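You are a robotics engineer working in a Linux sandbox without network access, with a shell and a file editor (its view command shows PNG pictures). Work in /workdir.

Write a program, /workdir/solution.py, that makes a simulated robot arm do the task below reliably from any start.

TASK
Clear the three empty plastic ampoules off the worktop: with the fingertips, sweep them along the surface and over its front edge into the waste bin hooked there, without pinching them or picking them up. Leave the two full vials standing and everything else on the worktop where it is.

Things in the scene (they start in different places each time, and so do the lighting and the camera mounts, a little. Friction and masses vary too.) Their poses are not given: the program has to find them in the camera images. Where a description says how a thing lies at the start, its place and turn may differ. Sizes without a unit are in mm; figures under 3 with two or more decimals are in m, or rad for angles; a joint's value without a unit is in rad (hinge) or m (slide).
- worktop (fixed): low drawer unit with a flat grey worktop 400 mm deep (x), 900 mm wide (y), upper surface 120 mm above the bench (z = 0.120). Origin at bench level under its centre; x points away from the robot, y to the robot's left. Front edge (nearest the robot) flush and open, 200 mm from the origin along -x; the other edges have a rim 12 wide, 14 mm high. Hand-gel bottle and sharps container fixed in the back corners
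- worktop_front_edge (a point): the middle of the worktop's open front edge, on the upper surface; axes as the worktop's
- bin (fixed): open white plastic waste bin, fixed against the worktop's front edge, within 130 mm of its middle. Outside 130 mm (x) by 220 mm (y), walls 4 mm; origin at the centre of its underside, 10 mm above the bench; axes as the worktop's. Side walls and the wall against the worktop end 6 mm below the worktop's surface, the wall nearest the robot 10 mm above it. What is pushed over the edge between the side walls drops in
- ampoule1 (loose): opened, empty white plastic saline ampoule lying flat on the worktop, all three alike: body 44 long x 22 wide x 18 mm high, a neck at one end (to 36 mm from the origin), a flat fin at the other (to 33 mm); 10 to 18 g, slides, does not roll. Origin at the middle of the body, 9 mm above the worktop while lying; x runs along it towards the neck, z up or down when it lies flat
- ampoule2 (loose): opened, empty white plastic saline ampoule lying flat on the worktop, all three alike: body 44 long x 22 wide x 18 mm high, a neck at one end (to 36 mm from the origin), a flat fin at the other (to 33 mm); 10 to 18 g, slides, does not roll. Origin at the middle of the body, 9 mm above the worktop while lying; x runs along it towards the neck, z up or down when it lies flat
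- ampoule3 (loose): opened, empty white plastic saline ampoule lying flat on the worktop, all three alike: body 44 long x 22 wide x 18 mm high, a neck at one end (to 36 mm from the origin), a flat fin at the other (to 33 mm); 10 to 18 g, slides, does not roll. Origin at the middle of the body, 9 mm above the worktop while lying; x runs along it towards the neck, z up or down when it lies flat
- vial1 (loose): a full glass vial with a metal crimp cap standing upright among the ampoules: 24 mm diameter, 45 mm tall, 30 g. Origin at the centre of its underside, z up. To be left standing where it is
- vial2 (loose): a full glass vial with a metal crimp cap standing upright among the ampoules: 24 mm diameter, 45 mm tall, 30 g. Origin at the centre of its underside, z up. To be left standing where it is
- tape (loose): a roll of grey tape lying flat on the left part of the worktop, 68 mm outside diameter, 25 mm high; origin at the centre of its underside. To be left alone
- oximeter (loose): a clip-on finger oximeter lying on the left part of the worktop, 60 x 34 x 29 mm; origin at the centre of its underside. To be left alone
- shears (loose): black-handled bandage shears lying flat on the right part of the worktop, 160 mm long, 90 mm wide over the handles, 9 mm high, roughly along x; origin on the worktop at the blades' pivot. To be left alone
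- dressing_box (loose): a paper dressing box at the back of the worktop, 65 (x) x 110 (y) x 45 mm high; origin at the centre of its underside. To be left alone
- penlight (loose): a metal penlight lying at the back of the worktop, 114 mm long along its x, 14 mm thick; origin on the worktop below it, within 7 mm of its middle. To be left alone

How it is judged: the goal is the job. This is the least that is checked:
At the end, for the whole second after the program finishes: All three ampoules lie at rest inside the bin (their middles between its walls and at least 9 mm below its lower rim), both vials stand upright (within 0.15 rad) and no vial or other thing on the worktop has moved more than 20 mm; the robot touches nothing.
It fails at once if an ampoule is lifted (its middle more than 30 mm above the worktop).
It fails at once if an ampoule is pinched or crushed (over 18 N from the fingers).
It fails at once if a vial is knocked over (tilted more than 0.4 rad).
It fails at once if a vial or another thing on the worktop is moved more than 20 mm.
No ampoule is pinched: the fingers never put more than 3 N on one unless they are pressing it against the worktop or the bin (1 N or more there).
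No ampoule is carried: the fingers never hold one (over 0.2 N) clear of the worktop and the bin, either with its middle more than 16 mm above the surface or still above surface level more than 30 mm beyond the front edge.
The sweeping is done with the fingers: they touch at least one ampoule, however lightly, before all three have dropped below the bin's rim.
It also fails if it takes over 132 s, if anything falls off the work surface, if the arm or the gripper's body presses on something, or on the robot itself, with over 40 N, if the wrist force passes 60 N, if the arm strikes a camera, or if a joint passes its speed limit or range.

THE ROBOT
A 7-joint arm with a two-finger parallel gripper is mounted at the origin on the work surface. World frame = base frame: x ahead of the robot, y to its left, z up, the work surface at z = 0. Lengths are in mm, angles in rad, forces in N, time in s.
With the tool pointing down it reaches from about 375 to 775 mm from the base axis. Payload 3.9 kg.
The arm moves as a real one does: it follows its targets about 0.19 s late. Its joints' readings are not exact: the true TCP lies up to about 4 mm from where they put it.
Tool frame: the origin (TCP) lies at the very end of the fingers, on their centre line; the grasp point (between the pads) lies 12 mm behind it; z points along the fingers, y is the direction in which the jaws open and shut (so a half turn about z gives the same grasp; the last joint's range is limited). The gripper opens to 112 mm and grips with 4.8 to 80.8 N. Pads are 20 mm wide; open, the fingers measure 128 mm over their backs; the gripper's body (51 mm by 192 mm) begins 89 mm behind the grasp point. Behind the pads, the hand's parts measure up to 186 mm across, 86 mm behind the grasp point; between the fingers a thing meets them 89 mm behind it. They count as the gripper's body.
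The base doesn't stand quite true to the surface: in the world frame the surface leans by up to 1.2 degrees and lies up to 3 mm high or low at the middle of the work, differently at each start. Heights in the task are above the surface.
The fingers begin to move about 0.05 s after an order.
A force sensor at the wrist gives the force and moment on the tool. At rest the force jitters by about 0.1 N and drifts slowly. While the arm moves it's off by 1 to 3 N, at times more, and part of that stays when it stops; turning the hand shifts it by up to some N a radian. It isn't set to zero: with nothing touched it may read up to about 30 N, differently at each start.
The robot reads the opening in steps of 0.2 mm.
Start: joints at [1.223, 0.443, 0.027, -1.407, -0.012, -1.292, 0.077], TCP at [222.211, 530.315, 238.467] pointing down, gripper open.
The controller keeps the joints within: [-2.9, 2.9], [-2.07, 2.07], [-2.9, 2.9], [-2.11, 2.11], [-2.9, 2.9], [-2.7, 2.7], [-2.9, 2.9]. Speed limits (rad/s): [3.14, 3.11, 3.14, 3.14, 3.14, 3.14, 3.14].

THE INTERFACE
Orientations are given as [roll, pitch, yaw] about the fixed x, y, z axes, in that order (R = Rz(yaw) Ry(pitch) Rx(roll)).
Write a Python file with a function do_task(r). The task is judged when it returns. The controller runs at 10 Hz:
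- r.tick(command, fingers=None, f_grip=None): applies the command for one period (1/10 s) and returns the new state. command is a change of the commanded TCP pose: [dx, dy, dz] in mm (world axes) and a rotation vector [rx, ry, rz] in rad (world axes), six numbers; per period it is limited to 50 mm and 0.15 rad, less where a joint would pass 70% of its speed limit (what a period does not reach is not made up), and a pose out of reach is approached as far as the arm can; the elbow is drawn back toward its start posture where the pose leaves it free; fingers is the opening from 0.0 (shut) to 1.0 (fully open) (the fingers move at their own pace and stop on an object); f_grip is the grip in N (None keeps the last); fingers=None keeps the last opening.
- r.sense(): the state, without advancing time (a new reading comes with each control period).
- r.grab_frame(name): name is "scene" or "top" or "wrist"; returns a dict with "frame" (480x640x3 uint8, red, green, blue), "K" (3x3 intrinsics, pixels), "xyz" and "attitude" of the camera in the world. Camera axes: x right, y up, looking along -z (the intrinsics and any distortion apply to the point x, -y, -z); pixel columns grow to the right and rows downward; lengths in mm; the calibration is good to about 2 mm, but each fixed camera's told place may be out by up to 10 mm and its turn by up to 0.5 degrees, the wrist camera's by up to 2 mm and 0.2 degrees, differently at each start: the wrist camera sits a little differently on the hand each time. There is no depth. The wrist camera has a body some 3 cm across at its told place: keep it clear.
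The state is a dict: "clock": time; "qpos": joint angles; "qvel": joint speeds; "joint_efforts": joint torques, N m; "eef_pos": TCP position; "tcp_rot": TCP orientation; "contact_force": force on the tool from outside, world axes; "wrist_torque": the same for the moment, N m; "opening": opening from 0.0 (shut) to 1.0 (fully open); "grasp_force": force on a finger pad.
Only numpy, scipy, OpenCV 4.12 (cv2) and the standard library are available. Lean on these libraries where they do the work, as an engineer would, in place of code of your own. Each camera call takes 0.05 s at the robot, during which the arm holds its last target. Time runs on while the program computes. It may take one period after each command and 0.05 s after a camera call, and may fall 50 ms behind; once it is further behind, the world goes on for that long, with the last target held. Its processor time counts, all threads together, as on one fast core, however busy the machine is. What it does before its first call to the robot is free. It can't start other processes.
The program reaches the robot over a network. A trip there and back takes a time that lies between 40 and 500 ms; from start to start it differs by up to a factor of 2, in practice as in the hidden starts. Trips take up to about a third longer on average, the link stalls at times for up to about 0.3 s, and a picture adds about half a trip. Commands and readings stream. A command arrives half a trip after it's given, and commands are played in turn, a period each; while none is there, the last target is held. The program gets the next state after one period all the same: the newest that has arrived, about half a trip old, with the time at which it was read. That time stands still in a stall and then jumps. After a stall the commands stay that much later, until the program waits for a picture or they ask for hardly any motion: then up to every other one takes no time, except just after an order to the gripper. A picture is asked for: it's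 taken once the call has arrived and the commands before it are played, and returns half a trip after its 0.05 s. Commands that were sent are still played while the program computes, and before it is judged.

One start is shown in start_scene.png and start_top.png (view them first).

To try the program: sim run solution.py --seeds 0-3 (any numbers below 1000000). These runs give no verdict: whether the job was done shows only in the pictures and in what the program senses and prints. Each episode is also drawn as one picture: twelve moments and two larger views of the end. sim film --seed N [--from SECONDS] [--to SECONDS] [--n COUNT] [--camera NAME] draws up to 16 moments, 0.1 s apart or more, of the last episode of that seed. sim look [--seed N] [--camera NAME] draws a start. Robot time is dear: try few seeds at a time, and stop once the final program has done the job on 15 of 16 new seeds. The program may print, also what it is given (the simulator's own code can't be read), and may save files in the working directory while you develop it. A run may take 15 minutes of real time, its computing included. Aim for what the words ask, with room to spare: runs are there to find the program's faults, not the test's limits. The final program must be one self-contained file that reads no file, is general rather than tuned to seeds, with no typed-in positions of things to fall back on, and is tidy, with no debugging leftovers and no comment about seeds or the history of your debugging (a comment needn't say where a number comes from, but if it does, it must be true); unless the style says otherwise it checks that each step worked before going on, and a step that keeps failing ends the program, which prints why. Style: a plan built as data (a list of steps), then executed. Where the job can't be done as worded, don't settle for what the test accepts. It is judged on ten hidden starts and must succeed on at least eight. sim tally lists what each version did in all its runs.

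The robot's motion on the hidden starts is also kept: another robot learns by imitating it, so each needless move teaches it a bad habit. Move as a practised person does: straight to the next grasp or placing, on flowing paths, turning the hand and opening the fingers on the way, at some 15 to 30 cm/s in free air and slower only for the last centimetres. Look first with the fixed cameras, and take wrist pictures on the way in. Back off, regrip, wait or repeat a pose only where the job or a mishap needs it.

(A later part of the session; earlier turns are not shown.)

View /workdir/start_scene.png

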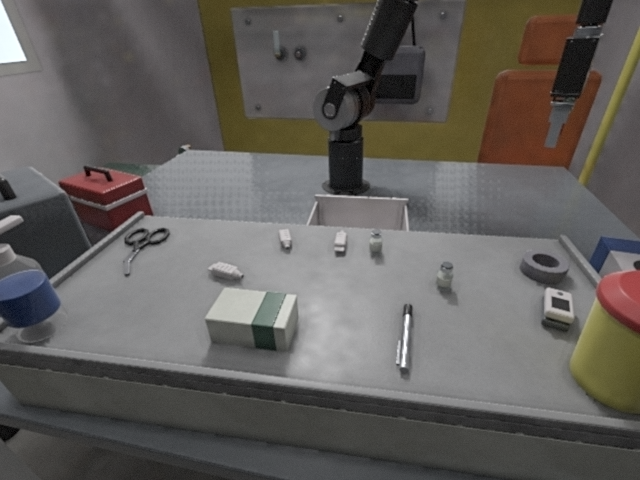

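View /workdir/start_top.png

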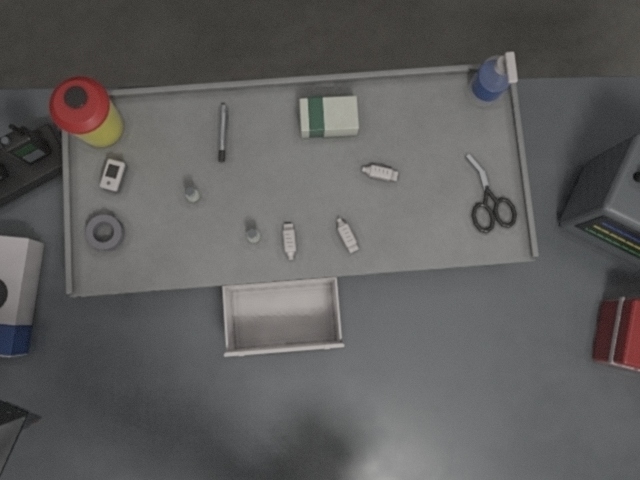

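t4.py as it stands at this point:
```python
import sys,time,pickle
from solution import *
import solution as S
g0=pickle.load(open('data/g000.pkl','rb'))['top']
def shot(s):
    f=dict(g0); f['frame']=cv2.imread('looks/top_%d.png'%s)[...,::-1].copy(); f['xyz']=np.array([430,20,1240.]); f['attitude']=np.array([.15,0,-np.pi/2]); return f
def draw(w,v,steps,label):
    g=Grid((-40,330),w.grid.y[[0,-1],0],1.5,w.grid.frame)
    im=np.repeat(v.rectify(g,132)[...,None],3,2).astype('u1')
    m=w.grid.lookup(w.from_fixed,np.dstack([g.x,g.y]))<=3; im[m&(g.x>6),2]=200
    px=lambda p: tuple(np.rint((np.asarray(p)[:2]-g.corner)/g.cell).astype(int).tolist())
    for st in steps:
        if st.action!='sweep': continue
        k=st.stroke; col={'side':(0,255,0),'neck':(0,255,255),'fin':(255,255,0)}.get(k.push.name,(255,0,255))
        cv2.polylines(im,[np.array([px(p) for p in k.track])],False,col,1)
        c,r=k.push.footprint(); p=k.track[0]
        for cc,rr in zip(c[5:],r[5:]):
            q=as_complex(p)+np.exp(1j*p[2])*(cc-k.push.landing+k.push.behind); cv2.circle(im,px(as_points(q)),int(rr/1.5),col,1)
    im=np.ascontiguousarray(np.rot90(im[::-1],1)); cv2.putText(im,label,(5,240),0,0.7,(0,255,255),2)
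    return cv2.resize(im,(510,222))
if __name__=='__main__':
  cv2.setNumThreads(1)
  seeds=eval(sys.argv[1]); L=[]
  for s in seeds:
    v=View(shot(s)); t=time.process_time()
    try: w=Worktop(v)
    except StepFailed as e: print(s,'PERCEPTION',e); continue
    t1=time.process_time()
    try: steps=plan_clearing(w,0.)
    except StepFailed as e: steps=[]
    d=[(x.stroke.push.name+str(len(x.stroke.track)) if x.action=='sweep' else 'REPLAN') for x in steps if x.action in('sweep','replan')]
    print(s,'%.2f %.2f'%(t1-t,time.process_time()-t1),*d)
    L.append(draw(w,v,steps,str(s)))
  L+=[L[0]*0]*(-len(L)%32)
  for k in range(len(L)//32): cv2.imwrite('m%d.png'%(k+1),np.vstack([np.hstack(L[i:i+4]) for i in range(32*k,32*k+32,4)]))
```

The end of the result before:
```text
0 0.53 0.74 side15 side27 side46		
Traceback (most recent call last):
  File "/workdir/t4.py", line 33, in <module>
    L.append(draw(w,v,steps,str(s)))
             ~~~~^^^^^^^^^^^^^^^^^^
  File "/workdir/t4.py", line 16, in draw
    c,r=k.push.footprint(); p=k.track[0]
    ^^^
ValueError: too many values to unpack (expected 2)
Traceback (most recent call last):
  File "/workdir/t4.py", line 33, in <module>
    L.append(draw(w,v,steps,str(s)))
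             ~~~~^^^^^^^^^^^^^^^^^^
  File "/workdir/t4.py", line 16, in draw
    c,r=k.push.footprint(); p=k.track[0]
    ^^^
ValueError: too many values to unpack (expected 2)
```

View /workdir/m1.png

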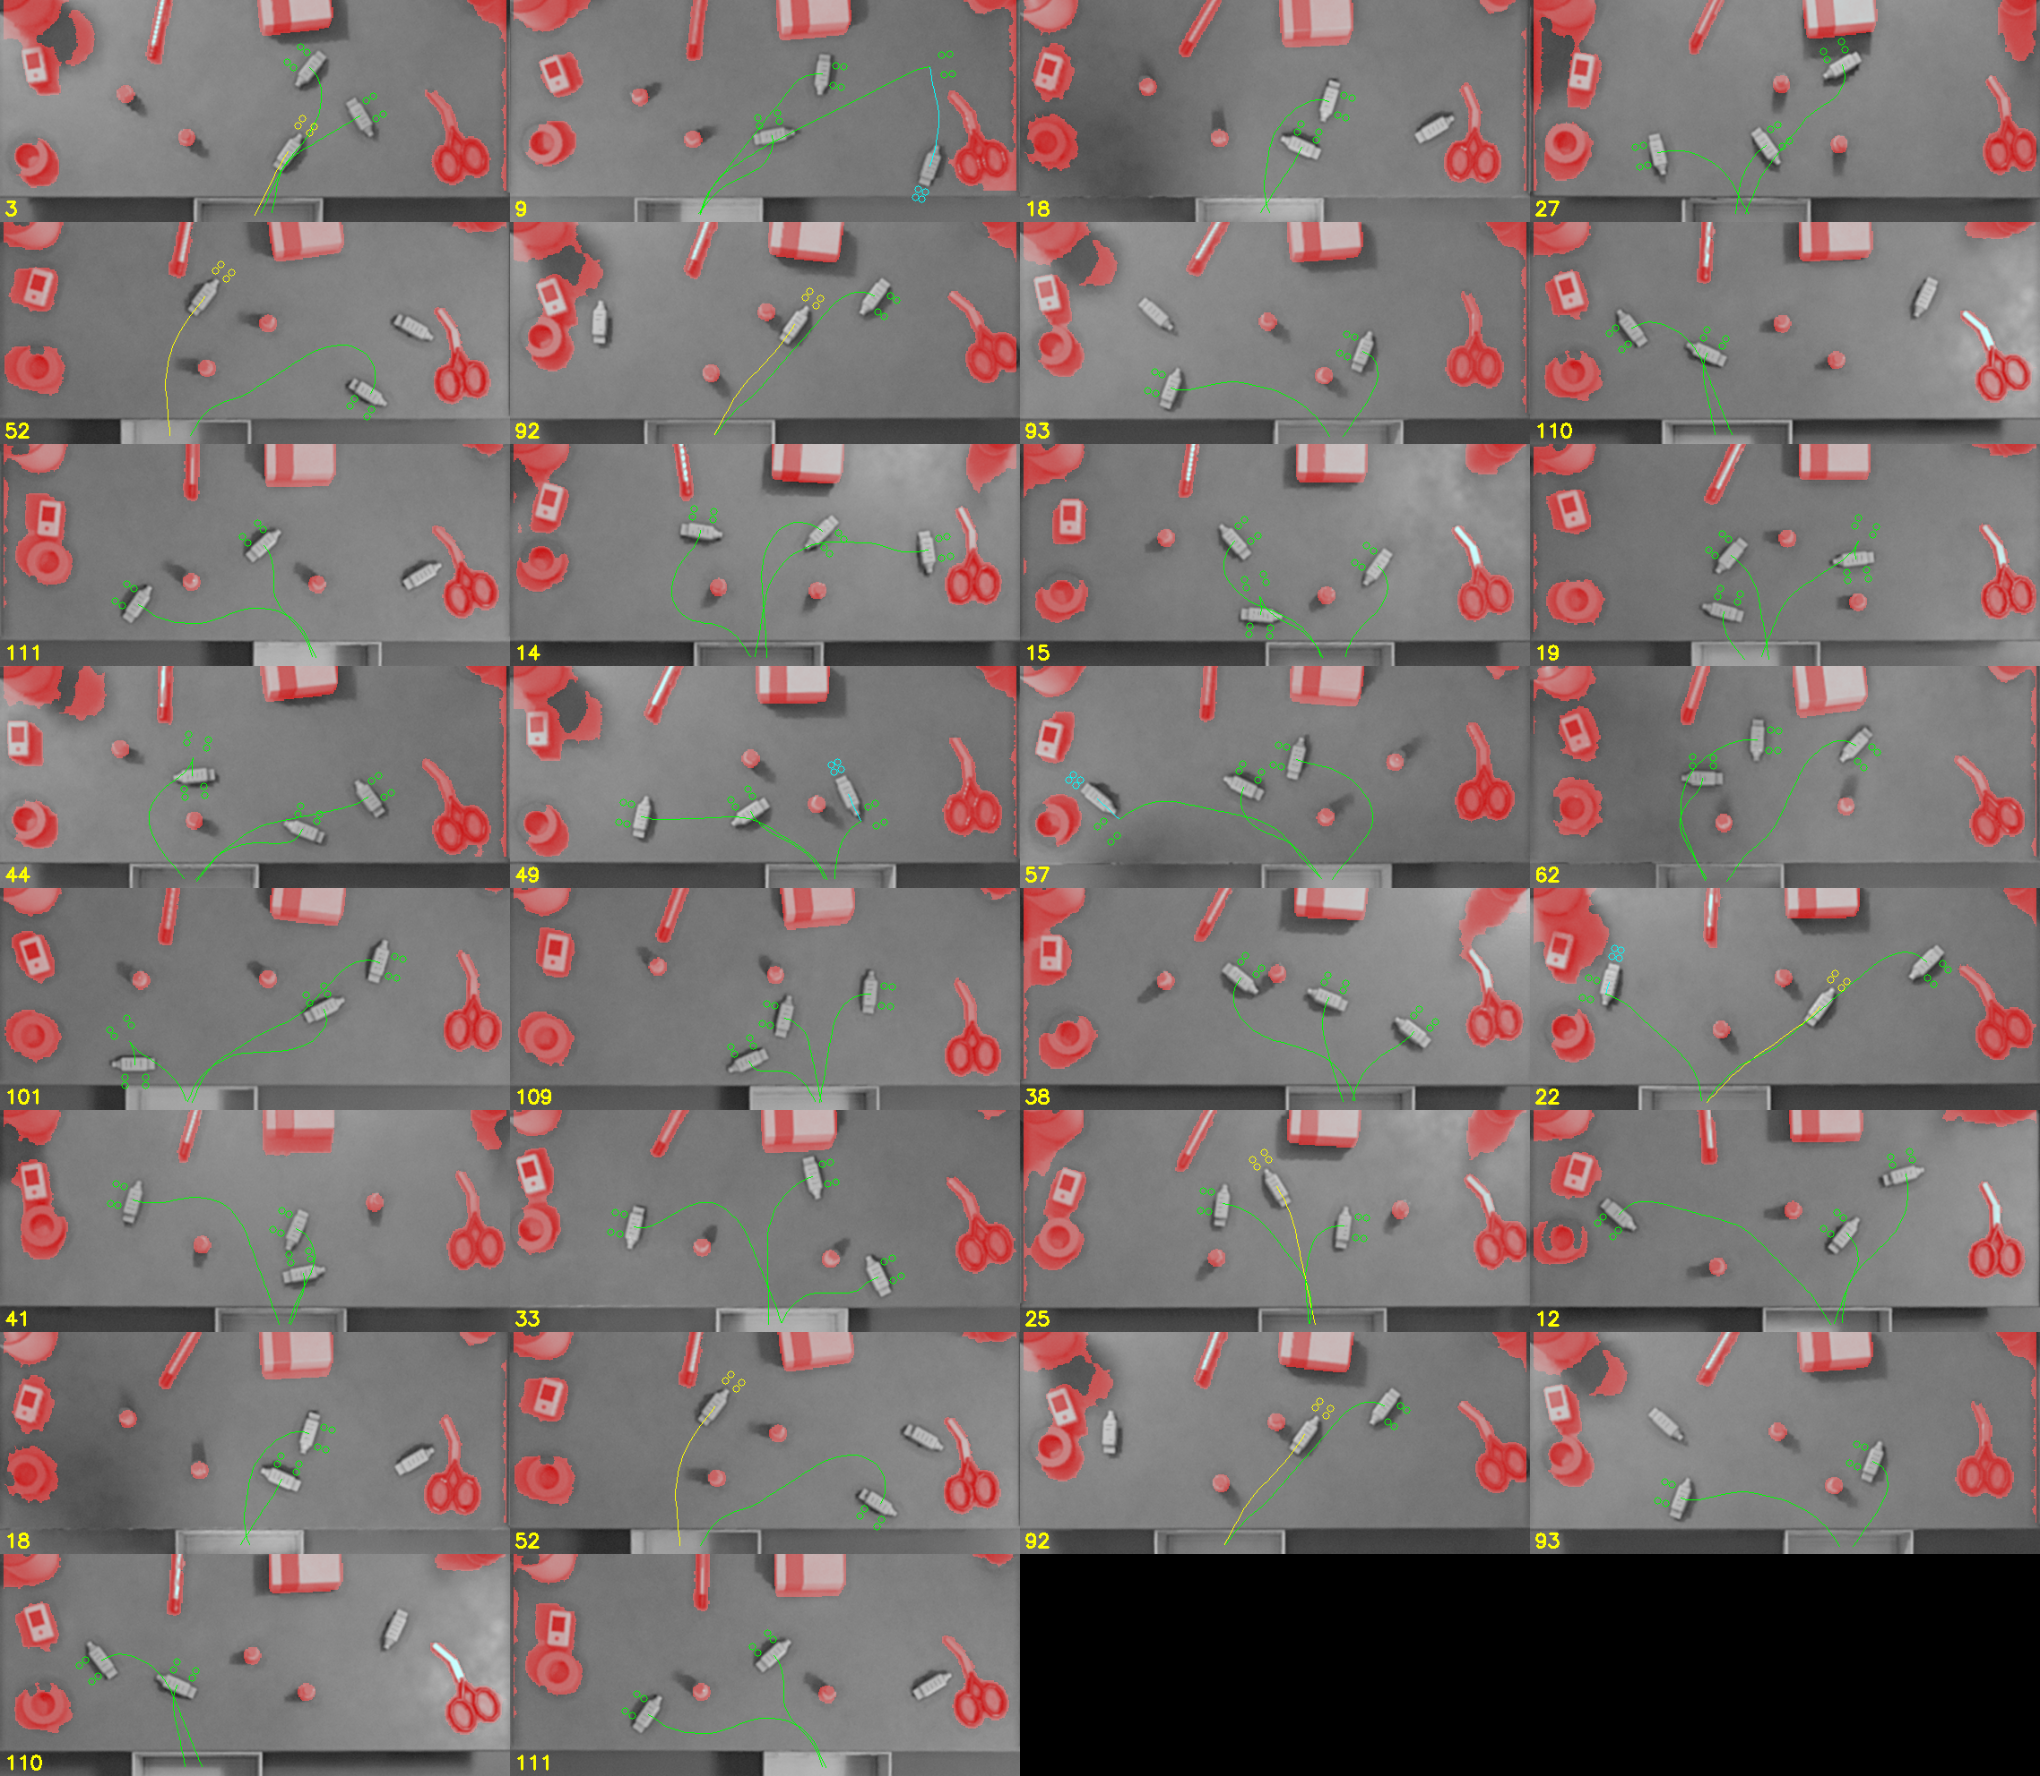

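```bash
cd /workdir; sed -i 's/c,r=k.push.footprint();/c,r=k.push.footprint(),Router.RADII;/' t4.py
OMP_NUM_THREADS=1 python3 t4.py "range(120)" > o.txt; paste - - - < o.txt;  OMP_NUM_THREADS=1 python3 t4.py "[3,9,18,27,52,92,93,110,111,14,15,19,44,49,57,62,101,109,38,22,21,24,64,98,$(grep REPLAN o.txt | cut -d' ' -f1 | paste -sd,)]" >/dev/null
```

View /workdir/m1.png

```text
0 0.54 0.76 side15 side27 side46	1 0.39 0.66 side26 side31 side31	2 0.40 0.57 side11 side25 side41
3 0.38 0.48 neck13 side25 side28	4 0.36 0.63 side18 side29 side39	5 0.39 0.49 neck15 side24 side26
6 0.39 0.63 side22 side27 side34	7 0.38 0.49 side9 side30 side28	8 0.41 0.79 side23 side27 side40
9 0.38 0.77 side20 side33 flat5 side40	10 0.37 0.45 side12 side22 side25	11 0.40 0.45 side16 side17 fin6 side26
12 0.41 0.78 side17 side30 side46	13 0.39 0.77 side27 side25 side37	14 0.42 1.53 side32 side31 side37
15 0.41 0.56 side4 side16 side19 side29	16 0.40 0.42 side12 side18 side25	17 0.37 0.49 neck15 side26 side26
18 0.40 0.70 side14 side26 flat4 side37	19 0.42 0.48 side10 side20 side4 side28	20 0.38 0.74 side24 side28 side35
21 0.38 0.93 side20 side21 side44	22 0.38 0.88 flat4 side25 side29 side47	23 0.37 0.41 side13 side17 side25
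24 0.39 0.91 side20 side28 side41	25 0.41 0.63 side21 side27 side28	26 0.38 0.53 side14 side25 side33
27 0.39 0.48 side14 side21 side32	28 0.39 0.43 fin9 neck22 side25	29 0.38 0.58 side11 side24 side38
30 0.43 0.87 side31 side23 side38	31 0.41 0.87 fin4 side20 side35 side41	32 0.43 0.47 side20 side20 side24
33 0.42 0.98 side21 side29 side39	34 0.40 0.36 side13 side16 side26	35 0.37 0.66 side17 side31 side37
36 0.38 1.06 side24 side31 side40	37 0.40 0.42 neck11 side23 side24	38 0.39 0.48 side17 side19 side33
39 0.38 0.51 side13 side25 side28	40 0.34 0.72 side8 side36 side44	41 0.40 0.50 side10 side19 side39
42 0.40 0.61 side10 side23 side41	43 0.38 0.73 side25 side30 side38	44 0.39 0.91 side25 side21 side33
45 0.38 0.72 side18 side27 side45	46 0.38 0.67 neck16 side18 side47	47 0.40 0.45 side18 side15 side27
48 0.41 0.70 side21 side29 side37	49 0.42 0.62 fin6 side12 side18 side36	50 0.39 0.65 neck14 side21 side42
51 0.37 0.39 side13 side19 side25	52 0.38 1.18 neck26 side43 flat4 side42	53 0.43 0.63 neck20 side26 side33
54 0.41 0.57 side16 side24 side32	55 0.40 0.93 side22 side27 side38	56 0.39 0.76 side19 side26 side43
57 0.36 0.79 side31 side23 fin6 side40	58 0.40 0.68 side18 side31 side40	59 0.39 0.45 side11 side22 side30
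60 0.40 0.63 side22 side34 side27	61 0.36 0.63 side17 side26 side42	62 0.42 1.00 side20 side33 side34
63 0.36 0.50 side21 side21 side27	64 0.36 0.87 side31 side29 side42	65 0.39 0.87 neck17 side30 side33
66 0.41 0.67 side22 side28 side29	67 0.41 0.75 side15 side32 side40	68 0.41 0.53 side20 side26 side26
69 0.39 0.48 side17 side19 side32	70 0.39 0.55 side19 side30 side30	71 0.39 0.72 side24 side31 side33
72 0.39 0.56 side21 side29 side27	73 0.38 0.47 side11 side19 side35	74 0.34 0.53 side21 side27 side31
75 0.38 0.72 side15 side22 side41	76 0.39 0.70 side20 side24 side45	77 0.38 0.50 side10 side17 side42
78 0.44 0.53 side13 side20 side33	79 0.37 0.66 side12 side28 side46	80 0.45 0.62 side12 side26 side37
81 0.40 0.63 side20 side26 side35	82 0.41 0.51 side14 side22 side33	83 0.39 0.53 side20 side28 flat4 side24
84 0.38 0.48 neck14 side26 side28	85 0.37 0.57 side19 side25 side31	86 0.38 0.58 side15 side33 side29
87 0.37 0.42 side18 side20 side20	88 0.38 0.47 side15 side23 side29	89 0.37 0.69 side19 side25 side45
90 0.40 0.48 side14 side26 side28	91 0.37 0.78 side19 side26 side46	92 0.38 0.71 neck24 flat4 side26 side38
93 0.36 1.19 side18 side31 side42	94 0.35 0.93 side24 side32 side42	95 0.35 0.51 side16 neck18 side31
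96 0.40 0.56 side17 side23 side34	97 0.34 1.38 neck15 side32 side44	98 0.39 0.76 side24 side23 side33
99 0.40 0.40 side12 side18 side25	100 0.40 0.62 side22 side29 side29	101 0.40 1.08 side4 side14 side32 side41
102 0.39 0.53 fin12 side23 side34	103 0.40 0.56 side16 side25 side35	104 0.40 0.56 neck11 side29 side41
105 0.38 0.65 side22 side25 side37	106 0.40 0.53 side17 side18 side31	107 0.38 0.69 side18 side24 side50
108 0.37 0.74 side16 side25 side21	109 0.40 0.41 side14 side18 side23	110 0.39 1.01 side15 side28 side51
111 0.38 0.59 side22 flat4 side25 side36	112 0.34 1.07 side22 side26 side45	113 0.34 0.49 side15 side23 side28
114 0.39 0.71 side24 side29 side31	115 0.38 0.67 side28 side26 side34	116 0.38 1.03 side13 side31 side44
117 0.33 0.43 neck14 side22 side37	118 0.38 0.72 side10 side34 side45	119 0.35 0.64 side21 side28 side40
```

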